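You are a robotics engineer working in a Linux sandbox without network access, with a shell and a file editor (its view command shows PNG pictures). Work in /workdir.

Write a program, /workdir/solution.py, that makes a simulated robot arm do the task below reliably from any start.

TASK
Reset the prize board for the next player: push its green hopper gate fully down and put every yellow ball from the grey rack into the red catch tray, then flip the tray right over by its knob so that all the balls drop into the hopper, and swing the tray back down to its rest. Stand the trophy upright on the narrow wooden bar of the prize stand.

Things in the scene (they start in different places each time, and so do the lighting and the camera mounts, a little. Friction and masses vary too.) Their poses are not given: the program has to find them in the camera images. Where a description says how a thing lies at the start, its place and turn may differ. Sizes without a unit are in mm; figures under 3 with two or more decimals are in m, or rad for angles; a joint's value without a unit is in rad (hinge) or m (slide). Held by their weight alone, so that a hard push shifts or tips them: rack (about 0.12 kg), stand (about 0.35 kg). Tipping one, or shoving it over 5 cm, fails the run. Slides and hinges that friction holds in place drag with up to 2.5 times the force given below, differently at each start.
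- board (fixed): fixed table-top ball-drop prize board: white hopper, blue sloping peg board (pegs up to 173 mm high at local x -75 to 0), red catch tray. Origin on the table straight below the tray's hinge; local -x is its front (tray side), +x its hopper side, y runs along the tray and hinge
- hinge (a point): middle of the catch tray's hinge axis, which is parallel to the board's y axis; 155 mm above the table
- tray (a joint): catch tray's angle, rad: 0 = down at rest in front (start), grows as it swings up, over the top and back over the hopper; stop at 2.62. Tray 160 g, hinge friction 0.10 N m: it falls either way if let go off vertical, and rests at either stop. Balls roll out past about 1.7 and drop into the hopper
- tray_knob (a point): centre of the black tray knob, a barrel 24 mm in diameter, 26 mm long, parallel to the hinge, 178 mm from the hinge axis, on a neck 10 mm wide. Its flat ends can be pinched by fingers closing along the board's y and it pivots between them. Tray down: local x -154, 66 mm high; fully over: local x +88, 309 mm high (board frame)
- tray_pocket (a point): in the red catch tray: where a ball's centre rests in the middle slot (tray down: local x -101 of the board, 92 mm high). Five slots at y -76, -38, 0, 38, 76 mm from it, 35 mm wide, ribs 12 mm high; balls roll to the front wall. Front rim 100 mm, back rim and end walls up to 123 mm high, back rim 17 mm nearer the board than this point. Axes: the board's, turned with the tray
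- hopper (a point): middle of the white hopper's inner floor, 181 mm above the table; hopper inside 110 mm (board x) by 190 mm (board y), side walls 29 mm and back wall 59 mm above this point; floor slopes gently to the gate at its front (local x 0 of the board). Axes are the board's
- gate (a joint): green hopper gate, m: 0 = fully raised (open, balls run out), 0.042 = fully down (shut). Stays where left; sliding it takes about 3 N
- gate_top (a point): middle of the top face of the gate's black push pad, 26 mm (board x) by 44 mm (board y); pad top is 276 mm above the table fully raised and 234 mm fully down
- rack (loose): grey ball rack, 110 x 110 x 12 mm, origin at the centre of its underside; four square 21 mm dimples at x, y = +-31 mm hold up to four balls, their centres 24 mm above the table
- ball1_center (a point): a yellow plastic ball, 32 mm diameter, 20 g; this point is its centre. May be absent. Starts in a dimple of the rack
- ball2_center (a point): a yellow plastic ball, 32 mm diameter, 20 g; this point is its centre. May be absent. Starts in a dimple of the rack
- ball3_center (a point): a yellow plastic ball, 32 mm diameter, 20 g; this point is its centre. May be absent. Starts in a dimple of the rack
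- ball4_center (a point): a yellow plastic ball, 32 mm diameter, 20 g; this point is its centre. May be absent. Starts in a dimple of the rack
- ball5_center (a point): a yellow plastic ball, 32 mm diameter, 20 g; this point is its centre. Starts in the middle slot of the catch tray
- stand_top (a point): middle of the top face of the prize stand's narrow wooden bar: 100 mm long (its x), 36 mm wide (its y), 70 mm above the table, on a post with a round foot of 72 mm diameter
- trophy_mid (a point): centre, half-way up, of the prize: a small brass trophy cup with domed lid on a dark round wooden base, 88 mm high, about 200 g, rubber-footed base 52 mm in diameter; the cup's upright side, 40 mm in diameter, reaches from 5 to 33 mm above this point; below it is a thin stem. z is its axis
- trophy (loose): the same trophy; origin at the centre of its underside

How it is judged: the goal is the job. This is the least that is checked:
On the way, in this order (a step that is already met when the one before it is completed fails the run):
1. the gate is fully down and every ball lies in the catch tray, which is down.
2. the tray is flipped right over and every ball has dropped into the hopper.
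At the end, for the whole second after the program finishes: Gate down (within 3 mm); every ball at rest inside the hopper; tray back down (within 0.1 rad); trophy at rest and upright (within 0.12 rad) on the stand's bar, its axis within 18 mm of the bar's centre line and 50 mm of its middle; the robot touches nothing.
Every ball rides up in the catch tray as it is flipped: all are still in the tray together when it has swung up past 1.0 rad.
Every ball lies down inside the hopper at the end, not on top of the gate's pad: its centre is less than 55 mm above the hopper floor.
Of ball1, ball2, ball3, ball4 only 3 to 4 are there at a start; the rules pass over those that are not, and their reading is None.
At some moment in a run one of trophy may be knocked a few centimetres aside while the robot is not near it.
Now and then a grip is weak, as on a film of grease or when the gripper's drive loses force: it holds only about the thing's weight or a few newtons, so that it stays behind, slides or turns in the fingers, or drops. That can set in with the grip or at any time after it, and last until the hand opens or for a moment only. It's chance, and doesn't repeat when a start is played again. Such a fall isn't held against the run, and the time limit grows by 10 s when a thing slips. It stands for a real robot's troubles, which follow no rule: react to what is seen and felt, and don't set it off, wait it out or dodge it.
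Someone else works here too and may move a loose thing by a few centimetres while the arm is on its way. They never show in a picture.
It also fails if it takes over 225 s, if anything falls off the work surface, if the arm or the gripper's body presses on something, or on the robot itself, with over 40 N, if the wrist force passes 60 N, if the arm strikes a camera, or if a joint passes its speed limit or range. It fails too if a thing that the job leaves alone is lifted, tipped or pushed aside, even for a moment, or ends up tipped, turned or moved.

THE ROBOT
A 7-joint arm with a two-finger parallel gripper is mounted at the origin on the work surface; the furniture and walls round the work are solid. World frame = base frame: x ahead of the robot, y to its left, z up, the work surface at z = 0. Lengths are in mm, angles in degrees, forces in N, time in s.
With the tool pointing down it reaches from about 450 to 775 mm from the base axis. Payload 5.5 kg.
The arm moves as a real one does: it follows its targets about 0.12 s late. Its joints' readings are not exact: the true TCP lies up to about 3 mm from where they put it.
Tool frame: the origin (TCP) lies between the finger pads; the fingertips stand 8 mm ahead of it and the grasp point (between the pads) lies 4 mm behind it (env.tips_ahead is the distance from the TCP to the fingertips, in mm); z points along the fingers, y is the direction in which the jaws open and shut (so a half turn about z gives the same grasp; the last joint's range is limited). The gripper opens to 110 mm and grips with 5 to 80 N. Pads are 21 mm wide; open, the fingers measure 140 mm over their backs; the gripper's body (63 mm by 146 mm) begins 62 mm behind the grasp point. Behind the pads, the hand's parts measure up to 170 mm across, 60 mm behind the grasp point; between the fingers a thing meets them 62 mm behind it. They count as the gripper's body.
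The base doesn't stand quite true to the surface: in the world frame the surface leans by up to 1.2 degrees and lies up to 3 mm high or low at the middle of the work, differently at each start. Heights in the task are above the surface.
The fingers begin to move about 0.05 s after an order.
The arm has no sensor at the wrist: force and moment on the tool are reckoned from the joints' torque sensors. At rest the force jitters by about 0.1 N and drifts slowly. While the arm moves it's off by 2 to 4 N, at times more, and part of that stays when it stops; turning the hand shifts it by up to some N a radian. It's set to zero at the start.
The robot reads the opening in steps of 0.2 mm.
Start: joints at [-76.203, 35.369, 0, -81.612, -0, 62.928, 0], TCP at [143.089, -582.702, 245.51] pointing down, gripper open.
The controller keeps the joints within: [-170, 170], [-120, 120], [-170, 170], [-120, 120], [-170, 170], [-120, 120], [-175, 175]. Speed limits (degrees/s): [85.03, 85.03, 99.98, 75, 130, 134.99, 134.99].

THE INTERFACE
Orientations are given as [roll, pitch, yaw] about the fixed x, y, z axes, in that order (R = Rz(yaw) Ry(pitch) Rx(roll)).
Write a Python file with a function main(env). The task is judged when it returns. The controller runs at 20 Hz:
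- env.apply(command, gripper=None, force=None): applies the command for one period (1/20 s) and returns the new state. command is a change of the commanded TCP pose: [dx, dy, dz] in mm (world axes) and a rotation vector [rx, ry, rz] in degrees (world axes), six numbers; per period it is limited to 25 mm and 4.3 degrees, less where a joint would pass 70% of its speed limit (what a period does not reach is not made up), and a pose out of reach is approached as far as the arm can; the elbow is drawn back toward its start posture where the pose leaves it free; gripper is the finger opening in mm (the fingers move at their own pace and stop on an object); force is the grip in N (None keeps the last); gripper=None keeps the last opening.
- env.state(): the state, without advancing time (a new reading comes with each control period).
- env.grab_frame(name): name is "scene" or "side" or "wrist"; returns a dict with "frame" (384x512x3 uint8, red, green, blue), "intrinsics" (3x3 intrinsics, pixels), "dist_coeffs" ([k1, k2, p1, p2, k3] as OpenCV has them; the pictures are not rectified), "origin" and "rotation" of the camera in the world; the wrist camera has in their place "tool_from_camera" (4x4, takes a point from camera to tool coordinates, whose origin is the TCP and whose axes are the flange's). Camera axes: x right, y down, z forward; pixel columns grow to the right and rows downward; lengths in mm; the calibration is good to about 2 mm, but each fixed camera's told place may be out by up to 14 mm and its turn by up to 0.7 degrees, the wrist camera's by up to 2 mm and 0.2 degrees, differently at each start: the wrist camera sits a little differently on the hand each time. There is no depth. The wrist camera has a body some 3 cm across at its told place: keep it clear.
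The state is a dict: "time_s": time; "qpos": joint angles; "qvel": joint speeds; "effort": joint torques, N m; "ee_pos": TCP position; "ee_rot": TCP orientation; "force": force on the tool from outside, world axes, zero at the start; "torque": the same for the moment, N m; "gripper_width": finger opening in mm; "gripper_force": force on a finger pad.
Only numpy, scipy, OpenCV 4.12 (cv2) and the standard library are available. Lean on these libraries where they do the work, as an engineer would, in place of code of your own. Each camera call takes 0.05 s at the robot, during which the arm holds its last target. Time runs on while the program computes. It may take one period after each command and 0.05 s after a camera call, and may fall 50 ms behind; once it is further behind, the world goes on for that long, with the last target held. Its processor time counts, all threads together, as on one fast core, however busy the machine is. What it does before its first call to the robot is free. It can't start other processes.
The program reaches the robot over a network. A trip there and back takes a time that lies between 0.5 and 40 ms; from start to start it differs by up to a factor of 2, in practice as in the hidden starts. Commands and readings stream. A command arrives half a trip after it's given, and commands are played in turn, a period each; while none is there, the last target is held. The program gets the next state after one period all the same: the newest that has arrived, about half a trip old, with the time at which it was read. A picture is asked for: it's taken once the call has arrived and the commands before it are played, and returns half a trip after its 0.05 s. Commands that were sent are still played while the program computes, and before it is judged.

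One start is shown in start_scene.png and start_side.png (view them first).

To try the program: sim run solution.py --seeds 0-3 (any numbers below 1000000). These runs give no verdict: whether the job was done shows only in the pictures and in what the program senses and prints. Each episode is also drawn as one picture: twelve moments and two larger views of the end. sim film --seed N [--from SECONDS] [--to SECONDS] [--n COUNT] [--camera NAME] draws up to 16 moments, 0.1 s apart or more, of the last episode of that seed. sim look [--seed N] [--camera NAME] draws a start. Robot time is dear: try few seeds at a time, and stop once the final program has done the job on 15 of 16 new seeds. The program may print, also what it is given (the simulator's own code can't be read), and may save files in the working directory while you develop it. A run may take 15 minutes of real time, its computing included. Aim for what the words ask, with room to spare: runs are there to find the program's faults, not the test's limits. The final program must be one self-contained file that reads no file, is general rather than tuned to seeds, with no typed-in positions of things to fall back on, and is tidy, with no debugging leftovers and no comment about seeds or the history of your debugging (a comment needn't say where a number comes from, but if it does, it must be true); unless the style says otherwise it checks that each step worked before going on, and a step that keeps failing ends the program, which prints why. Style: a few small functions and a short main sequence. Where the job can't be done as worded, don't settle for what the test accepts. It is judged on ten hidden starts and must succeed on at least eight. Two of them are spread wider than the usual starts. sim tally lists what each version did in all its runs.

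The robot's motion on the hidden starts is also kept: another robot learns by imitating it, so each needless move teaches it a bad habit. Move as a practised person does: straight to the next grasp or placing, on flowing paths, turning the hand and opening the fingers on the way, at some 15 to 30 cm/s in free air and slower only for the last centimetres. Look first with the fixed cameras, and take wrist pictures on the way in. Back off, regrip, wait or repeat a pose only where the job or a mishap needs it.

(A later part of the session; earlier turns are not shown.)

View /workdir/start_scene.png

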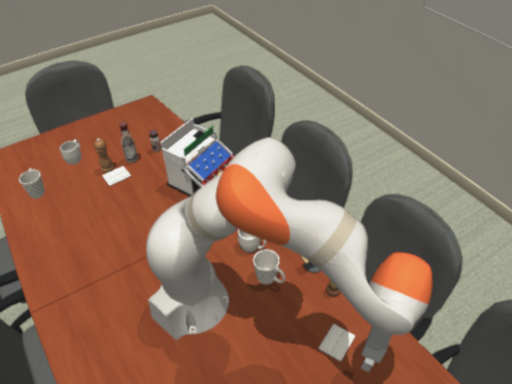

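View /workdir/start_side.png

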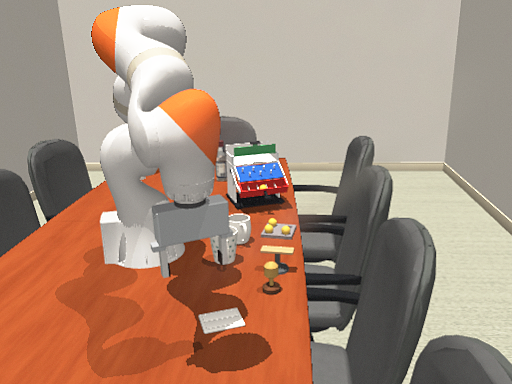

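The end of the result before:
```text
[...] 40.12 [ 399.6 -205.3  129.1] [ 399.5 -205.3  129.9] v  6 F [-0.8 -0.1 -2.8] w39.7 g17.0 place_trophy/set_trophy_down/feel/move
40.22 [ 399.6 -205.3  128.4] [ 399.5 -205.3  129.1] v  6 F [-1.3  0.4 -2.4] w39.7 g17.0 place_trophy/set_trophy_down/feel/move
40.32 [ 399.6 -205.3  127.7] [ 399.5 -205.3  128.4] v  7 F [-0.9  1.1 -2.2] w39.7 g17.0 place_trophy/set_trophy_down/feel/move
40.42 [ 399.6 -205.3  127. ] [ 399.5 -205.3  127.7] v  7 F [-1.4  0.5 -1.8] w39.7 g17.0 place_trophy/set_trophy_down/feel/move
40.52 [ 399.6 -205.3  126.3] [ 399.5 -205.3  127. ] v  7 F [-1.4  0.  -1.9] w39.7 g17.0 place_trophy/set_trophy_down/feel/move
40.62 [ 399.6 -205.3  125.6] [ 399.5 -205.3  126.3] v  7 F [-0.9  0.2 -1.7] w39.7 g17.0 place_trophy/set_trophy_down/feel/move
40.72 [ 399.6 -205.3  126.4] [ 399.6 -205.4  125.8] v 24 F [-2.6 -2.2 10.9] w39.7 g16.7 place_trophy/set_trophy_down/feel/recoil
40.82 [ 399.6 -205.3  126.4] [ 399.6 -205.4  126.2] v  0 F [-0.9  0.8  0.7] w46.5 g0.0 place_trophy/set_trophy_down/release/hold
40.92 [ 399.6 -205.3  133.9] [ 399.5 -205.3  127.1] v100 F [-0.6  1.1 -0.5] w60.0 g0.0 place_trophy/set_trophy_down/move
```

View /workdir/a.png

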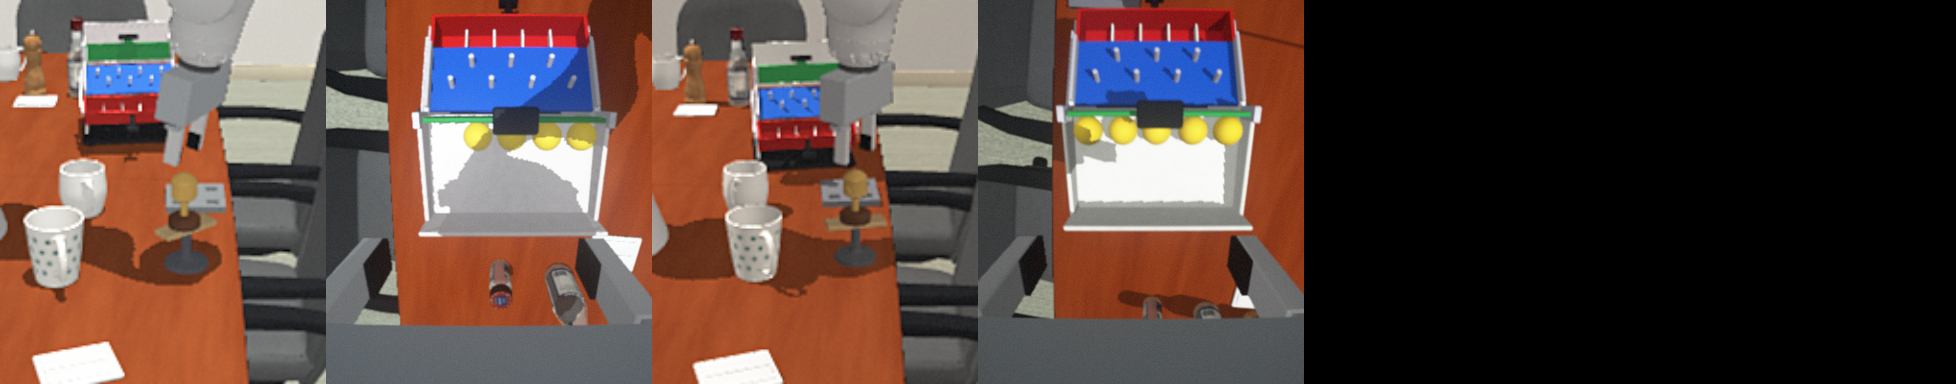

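```bash
cd /workdir; sim run solution.py --seeds 400-405; sim tally | tail -1; sim film --seed 400 --from 200 --n 1 --camera scene
```

```text
seed 400: ran (43.98 s, 0.12 s of it while the program computed)
  peaks (forces smoothed over 0.04 s; joint_speed as a share of its limit): {'wrist_N': 28.13, 'joint_speed': 0.51}; upsets: ['trophy knocked at 23.2 s']
  printed:
    Done.
seed 401: ran (44.85 s, 0.11 s of it while the program computed)
  peaks (forces smoothed over 0.04 s; joint_speed as a share of its limit): {'wrist_N': 28.47, 'joint_speed': 0.5}; upsets: ['trophy was moved 19 mm at 36.8 s']
  printed:
    Done.
seed 402: ran (39.68 s, 0.05 s of it while the program computed)
  peaks (forces smoothed over 0.04 s; joint_speed as a share of its limit): {'wrist_N': 28.02, 'joint_speed': 0.47}; upsets: ['trophy was moved 20 mm at 1.6 s']
  printed:
    Done.
seed 403: ran (44.6 s, 0.33 s of it while the program computed)
  peaks (forces smoothed over 0.04 s; joint_speed as a share of its limit): {'wrist_N': 26.11, 'joint_speed': 0.54}; upsets: ['trophy was moved 28 mm at 9.1 s', 'trophy knocked at 17.4 s']
  printed:
    Done.
seed 404: ran (39.86 s)
  peaks (forces smoothed over 0.04 s; joint_speed as a share of its limit): {'wrist_N': 30.96, 'joint_speed': 0.5}; upsets: ['trophy was moved 27 mm at 9.2 s']
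  printed:
    Done.
seed 405: ran (42.45 s)
  peaks (forces smoothed over 0.04 s; joint_speed as a share of its limit): {'wrist_N': 25.09, 'joint_speed': 0.51}; upsets: ['trophy knocked at 34.3 s']
  printed:
    Done.
seed 400 drawn, picture: /workdir/pics/film_69_400.png
seed 401 drawn, picture: /workdir/pics/film_69_401.png
seed 402 drawn, picture: /workdir/pics/film_69_402.png
seed 403 drawn, picture: /workdir/pics/film_69_403.png
seed 404 drawn, picture: /workdir/pics/film_69_404.png
seed 405 drawn, picture: /workdir/pics/film_69_405.png
6 run
version 24, solution.py as it stands: 6 runs, on seeds 400-405; peak wrist force 31 N, highest fall 54 mm, largest shift of a thing to be left alone 4 mm
picture: /workdir/pics/part_8_400.png
```

```bash
cd /workdir; cat > dev/ends.py <<'E'
import subprocess,sys,cv2,numpy as np
ims=[]
for s in sys.argv[1:]:
    for cam,box in (('scene',(.15,.55,.25,.65)),('side',(.3,.8,.3,.7))):
        p=subprocess.run(['sim','film','--seed',s,'--from','200','--n','1','--camera',cam],capture_output=True,text=True,cwd='/workdir').stdout.split('picture: ')[1].strip()
        im=cv2.imread(p);h,w=im.shape[:2]
        if not ims:print(im.shape)
        if w>1.5*h:w=w//2
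        c=cv2.resize(im[int(box[0]*h):int(box[1]*h),int(box[2]*w):int(box[3]*w)],(450,400),interpolation=cv2.INTER_CUBIC)
        ims.append(cv2.putText(cv2.convertScaleAbs(c,alpha=1.5),s,(5,25),0,.8,(255,255,0),2))
ims+=[ims[0]*0]*(-len(ims)%4)
cv2.imwrite('/workdir/a.png',np.vstack([np.hstack(ims[i:i+4]) for i in range(0,len(ims),4)]))
E
python3 dev/ends.py 400 401 402 403 404 405
```

View /workdir/a.png

```text
(450, 1200, 3)
```

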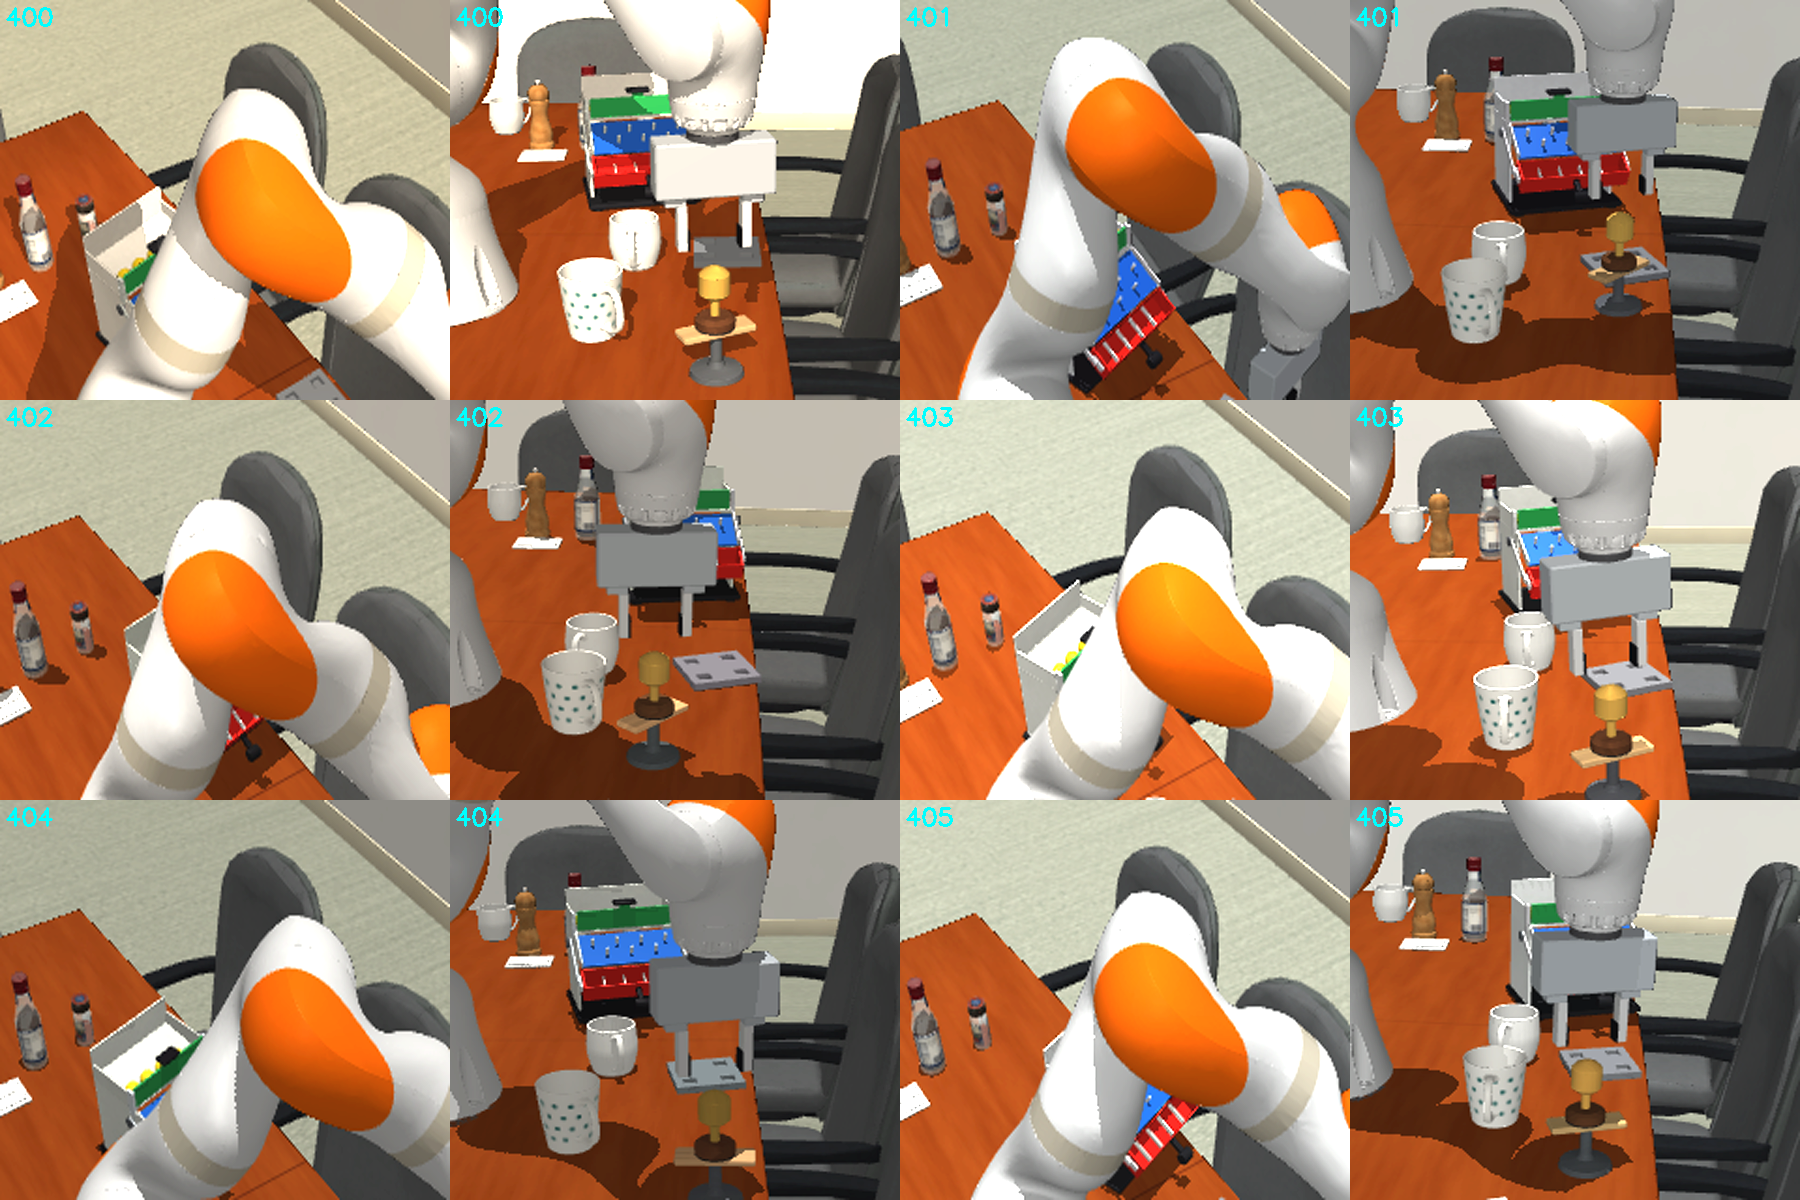

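```bash
cd /workdir; sim run solution.py --seeds 406-410 | grep -v drawn; sim tally | tail -1
```

```text
seed 406: ran (38.18 s, 0.05 s of it while the program computed)
  peaks (forces smoothed over 0.04 s; joint_speed as a share of its limit): {'wrist_N': 29.21, 'joint_speed': 0.4}; upsets: ['trophy knocked at 22.8 s']
  printed:
    Done.
seed 407: ran (43.18 s)
  peaks (forces smoothed over 0.04 s; joint_speed as a share of its limit): {'wrist_N': 26.56, 'joint_speed': 0.53}; upsets: ['trophy knocked at 21.9 s']
  printed:
    Done.
seed 408: ran (44.64 s, 0.05 s of it while the program computed)
  peaks (forces smoothed over 0.04 s; joint_speed as a share of its limit): {'wrist_N': 26.09, 'joint_speed': 0.51}; upsets: ['trophy was moved 26 mm at 0.9 s', 'trophy knocked at 32.7 s']
  printed:
    Done.
seed 409: ran (46.55 s)
  peaks (forces smoothed over 0.04 s; joint_speed as a share of its limit): {'wrist_N': 25.36, 'joint_speed': 0.52}
  printed:
    Done.
seed 410: ran (40.58 s)
  peaks (forces smoothed over 0.04 s; joint_speed as a share of its limit): {'wrist_N': 26.8, 'joint_speed': 0.54}; upsets: ['trophy knocked at 29.8 s']
  printed:
    The trophy is not on the bar yet; looking for it.
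    Stopped: the trophy or its stand is not to be seen on the table
5 run
version 24, solution.py as it stands: 11 runs, on seeds 400-410; peak wrist force 31 N, highest fall 61 mm, largest shift of a thing to be left alone 4 mm
```

```bash
cd /workdir; sim film --seed 410 --from 29.5 --to 40.5 --n 12 --camera wrist; sim film --seed 410 --from 29.5 --to 40 --n 4 --camera side
```

```text
picture: /workdir/pics/part_21_410.png
picture: /workdir/pics/part_22_410.png
```

View /workdir/pics/part_21_410.png

View /workdir/pics/part_22_410.png

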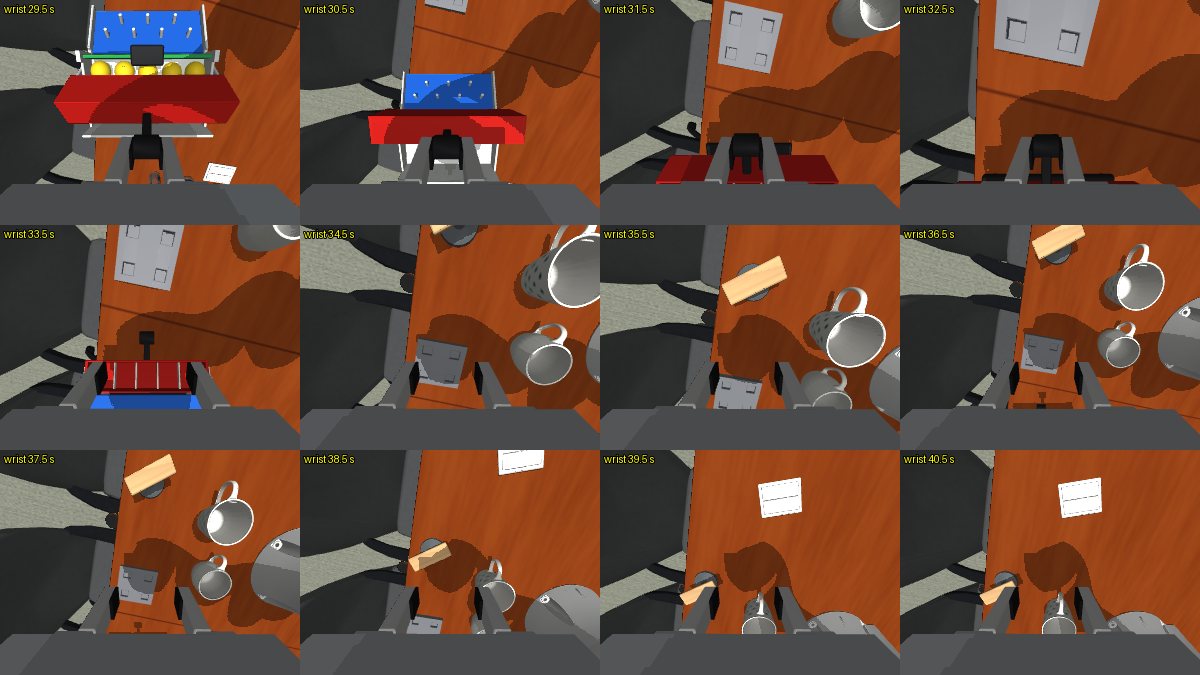

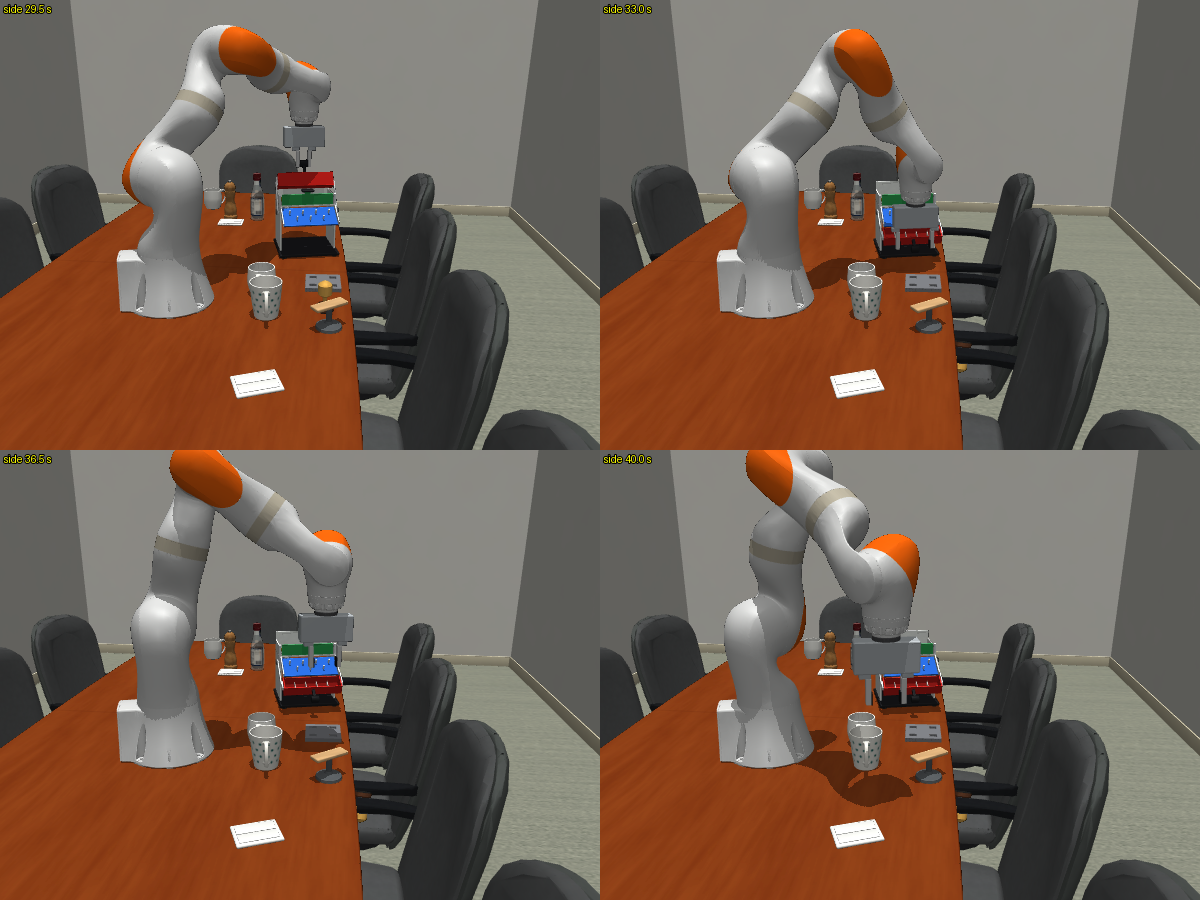

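```bash
cd /workdir; sim run solution.py --seeds 411-415 | grep -v drawn; sim tally | tail -1
```

```text
seed 411: ran (37.76 s)
  peaks (forces smoothed over 0.04 s; joint_speed as a share of its limit): {'wrist_N': 25.72, 'joint_speed': 0.42}; upsets: ['trophy knocked at 29.7 s', 'trophy was moved 29 mm at 31.1 s']
  printed:
    Done.
seed 412: ran (42.23 s, 0.18 s of it while the program computed)
  peaks (forces smoothed over 0.04 s; joint_speed as a share of its limit): {'wrist_N': 26.91, 'joint_speed': 0.54}; upsets: ['trophy knocked at 8.6 s']
  printed:
    Done.
seed 413: ran (44.79 s)
  peaks (forces smoothed over 0.04 s; joint_speed as a share of its limit): {'wrist_N': 27.72, 'joint_speed': 0.53}; upsets: ['trophy was moved 29 mm at 37.9 s']
  printed:
    Done.
seed 414: ran (43.36 s)
  peaks (forces smoothed over 0.04 s; joint_speed as a share of its limit): {'wrist_N': 25.39, 'joint_speed': 0.53}; upsets: ['trophy knocked at 6.7 s']
  printed:
    Done.
seed 415: ran (40.23 s, 0.06 s of it while the program computed)
  peaks (forces smoothed over 0.04 s; joint_speed as a share of its limit): {'wrist_N': 25.75, 'joint_speed': 0.5}; upsets: ['trophy knocked at 33.3 s']
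  printed:
    Done.
5 run
version 24, solution.py as it stands: 16 runs, on seeds 400-415; peak wrist force 31 N, highest fall 61 mm, largest shift of a thing to be left alone 4 mm
```

```bash
cd /workdir; cat > dev/ends2.py <<'E'
import subprocess,cv2,numpy as np
T={400:43.98,401:44.85,402:39.68,403:44.6,404:39.86,405:42.45,406:38.18,407:43.18,408:44.64,409:46.55,410:42,411:37.76,412:42.23,413:44.79,414:43.36,415:40.23}
def film(s,*a):return cv2.imread(subprocess.run(['sim','film','--seed',str(s),*map(str,a)],capture_output=True,text=True,cwd='/workdir').stdout.split('picture: ')[1].strip())
ims=[]
for s,t in T.items():
    im=film(s,'--from',t-15.5,'--to',t-9.5,'--n',16,'--camera','wrist')
    tiles=[im[y:y+225,x:x+300] for y in range(0,900,225) for x in range(0,1200,300)]
    def yel(c):
        h=cv2.cvtColor(c[40:110,60:240],cv2.COLOR_BGR2HSV);return ((h[...,0]>20)&(h[...,0]<35)&(h[...,1]>150)).sum()
    def green(c):
        h=cv2.cvtColor(c[20:90,60:240],cv2.COLOR_BGR2HSV);return ((h[...,0]>50)&(h[...,0]<85)&(h[...,1]>100)).sum()>40
    best=max(tiles,key=lambda c:yel(c)*green(c))
    a=cv2.resize(best[:150,50:250],(280,210),interpolation=cv2.INTER_CUBIC)
    e=film(s,'--from',200,'--n',1,'--camera','side')[160:370,200:390]
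    b=film(s,'--from',0,'--to',0,'--n',1,'--camera','side')[235:310,270:370]
    e[:75,:100]=b
    ims.append(cv2.putText(cv2.convertScaleAbs(np.hstack([a,e]),alpha=1.35),str(s),(5,200),0,.7,(255,255,0),2))
cv2.imwrite('/workdir/a.png',np.vstack([np.hstack(ims[i:i+4]) for i in range(0,16,4)]))
E
python3 dev/ends2.py
```

View /workdir/a.png

```bash
cd /workdir; sed -n 1,50p solution.py; grep -n "print(\|open(\|seed" solution.py; awk 'length>118{print FNR}' solution.py; wc -l solution.py; python3 - <<'E'
import ast,re
s=open('solution.py').read();t=ast.parse(s)
names={n.name for n in ast.walk(t) if isinstance(n,(ast.FunctionDef,ast.ClassDef))}|{x.id for n in t.body if isinstance(n,ast.Assign) for x in ast.walk(n.targets[0]) if isinstance(x,ast.Name)}
print('unused:',[n for n in names if len(re.findall(r'\b'+n+r'\b',s))<2])
E
sim tally
```

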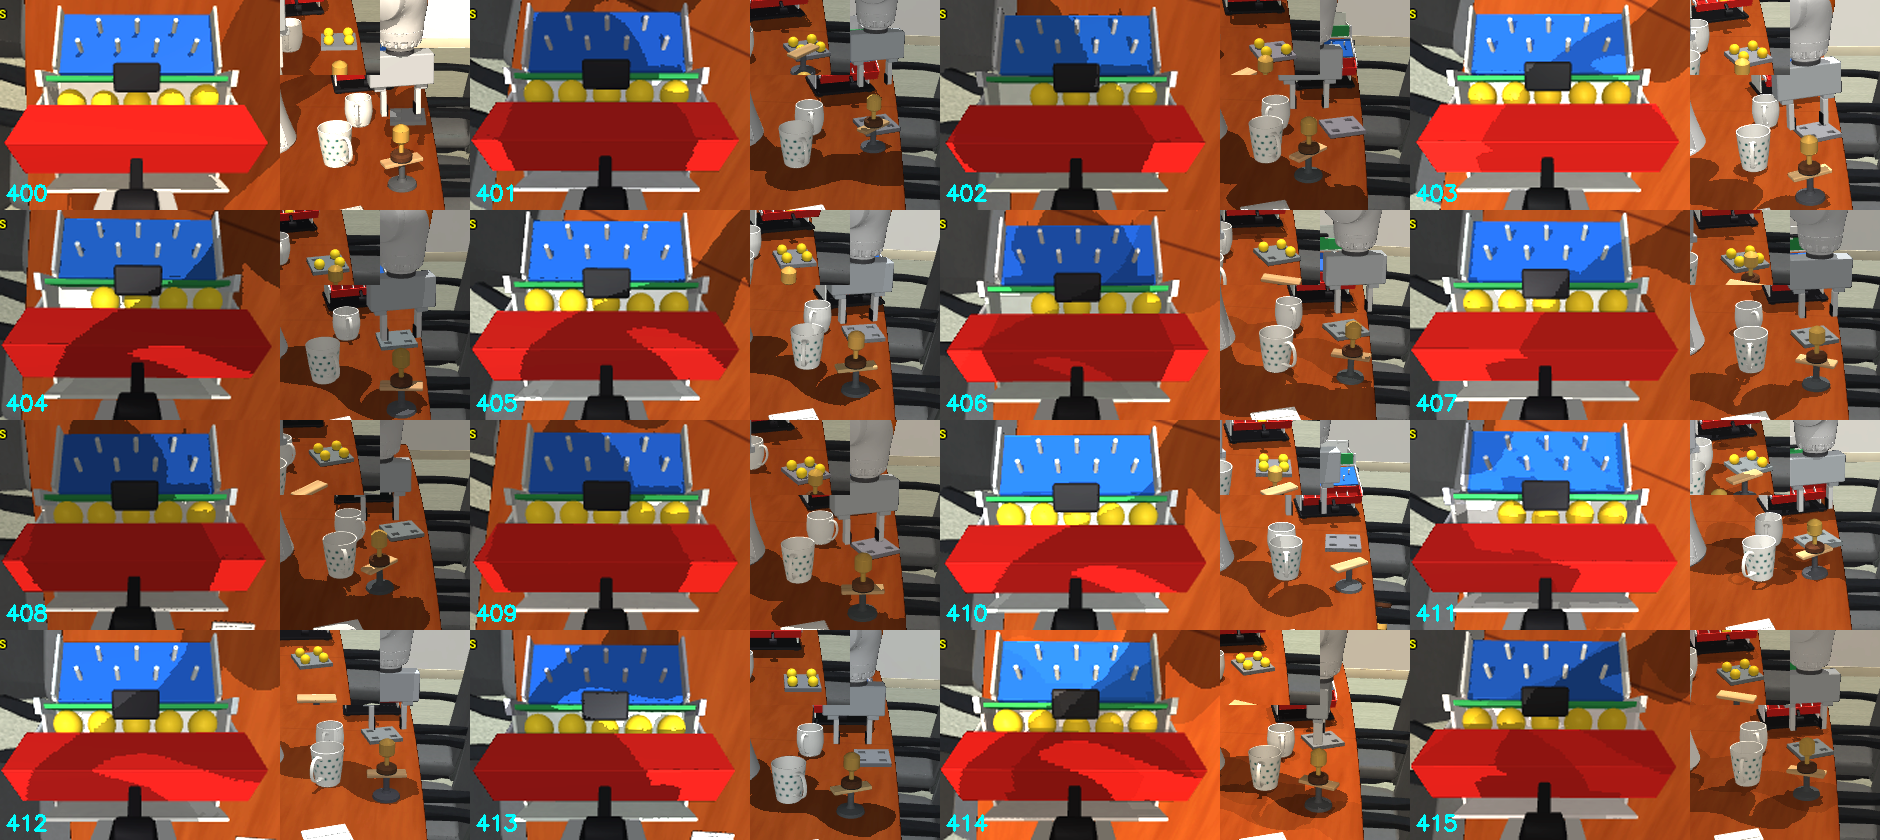

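```text
"""Reset the prize board and stand the trophy on its bar. Units: mm, s, N, rad.

The side camera gives the way to the board. The wrist camera measures everything else in passing,
and again just before each grasp, as loose things may have moved. Stops are found by touch.
"""
from collections import namedtuple
from itertools import combinations, product

import cv2
import numpy as np
from scipy.optimize import least_squares
from scipy.spatial.transform import Rotation

# Robot
DT = 0.05
FREE, CARRY, NEAR, CREEP = 270.0, 190.0, 120.0, 7.0     # speeds: free air, trophy, last centimetres, feeling
ACCEL, BRAKE = 1000.0, 600.0
TURN_RATE, TURN_ACCEL = 0.9, 2.5
SHOULDER = np.array([0.0, 0.0, 360.0])
WRIST_TO_TCP, MIN_FOLD = 275.5, 417.0       # MIN_FOLD: shoulder to wrist, elbow just inside its range
JOINT_AXES = np.array([[0, 0, 1], [0, 1, 0], [0, 0, 1], [0, -1, 0], [0, 0, 1], [0, 1, 0], [0, 0, 1]])
LINKS = 360.0, 0.0, 420.0, 0.0, 400.0, 0.0, WRIST_TO_TCP        # from each joint on to the next
JOINT_SPEEDS = 0.6 * np.radians([85, 85, 100, 75, 130, 135, 135])   # below the controller's cap of 70%
PICTURE_AGE = 0.054                         # age of a picture when the camera call returns
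HAND_ROW = 0.8                              # the hand's body fills a wrist picture below this share of its height
TIPS, GRASP = 8.0, 4.0                      # fingertips ahead of the TCP, grasp point behind it
HAND_SPACE = (18, 45, TIPS), (36, 90, -58)  # fingers and body, with margins: bounds on tool |x|, |y| and z
UP = np.array([0.0, 0.0, 1.0])
TRIES = 4

# Prize board, in its own frame
PEGS = np.array([[-65.4, y, 148.5] for y in (-46, 0, 46)] + [[-42.4, y, 165.0] for y in (-69, -23, 23, 69)])
HINGE, KNOB = np.array([0.0, 0.0, 155.0]), np.array([-154.0, 0.0, 66.0])
PAD_UP, PAD_DOWN = np.array([-9.0, 0.0, 276.0]), np.array([-9.0, 0.0, 234.0])
SLOTS = np.array([[-101.0, y, 92.0] for y in (0, 38, -38, 76, -76)])
TRAY = np.array([[x, y, z] for x, z in ((-126, 99), (-112, 70), (-72, 94), (-84, 123)) for y in (-100, 100)])
TRAY_OVER, KNOB_WIDTH = 2.62, 26.0
BULK = np.array([[x, y, 99] for x in range(-126, 130, 32) for y in range(-105, 106, 35)]     # board at rim height
                + [KNOB + [12 * np.cos(a), y, 12 * np.sin(a)] for a in np.arange(16) * np.pi / 8 for y in (-13, 13)])

# Loose things
BALL_R, BALL_ON_RACK, DIMPLE_PITCH = 16.0, 24.0, 62.0
BAR_TOP, BAR_MID, BAR_OUTLINE = 70.0, 64.0, (102, 38)
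CUP_WIDTH, CUP_GRIP = 39.0, 63.0 - GRASP    # CUP_GRIP: TCP above the trophy's underside when holding it
CARRY_HEIGHT = 114.0                        # of the trophy's underside: over the bar and the mugs
FALLEN_TILT, FALLEN_CUP = np.radians(95), 21.0      # lying on its side: tilt, and height of the cup's middle


def rings(*profile):
    """Points on level circles, each given as (height, radius)."""
769:            print("A ball did not reach the tray; looking for it.")
831:        print("The tray's knob slipped.")
961:        print("The trophy is not on the bar yet; looking for it.")
973:        print("Done.")
975:        print("Stopped:", failure)
975 solution.py
unused: ['main']
versions 1-12: 39 runs
version 13, dev/recorded.py: 1 runs, on seeds 4; peak wrist force 13 N, highest fall 56 mm, largest shift of a thing to be left alone 0 mm
version 14, dev/recorded.py: 1 runs, on seeds 6; peak wrist force 28 N, highest fall 66 mm, largest shift of a thing to be left alone 5 mm
version 15, dev/recorded.py: 6 runs, on seeds 100-105; peak wrist force 33 N, highest fall 205 mm, largest shift of a thing to be left alone 10 mm
version 16, dev/recorded.py: 2 runs, on seeds 101,104; peak wrist force 28 N, highest fall 63 mm, largest shift of a thing to be left alone 10 mm
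version 17, dev/recorded.py: 2 runs, on seeds 104,203; peak wrist force 61 N, highest fall 41 mm, largest shift of a thing to be left alone 4 mm
version 18, solution.py: 4 runs, on seeds 200-203; peak wrist force 61 N, highest fall 64 mm, largest shift of a thing to be left alone 1 mm
version 19, dev/recorded.py: 3 runs, on seeds 203,318,337; peak wrist force 27 N, highest fall 48 mm, largest shift of a thing to be left alone 2 mm
version 20, dev/recorded.py: 1 runs, on seeds 203; peak wrist force 23 N, highest fall 27 mm, largest shift of a thing to be left alone 1 mm
version 21, dev/recorded.py: 1 runs, on seeds 337; peak wrist force 30 N, highest fall 50 mm, largest shift of a thing to be left alone 0 mm
version 22, dev/recorded.py: 1 runs, on seeds 337; peak wrist force 17 N, highest fall 18 mm, largest shift of a thing to be left alone 1 mm
version 23, dev/recorded.py: 2 runs, on seeds 104,203; peak wrist force 28 N, highest fall 47 mm, largest shift of a thing to be left alone 4 mm
version 24, solution.py as it stands: 16 runs, on seeds 400-415; peak wrist force 31 N, highest fall 61 mm, largest shift of a thing to be left alone 4 mm
```

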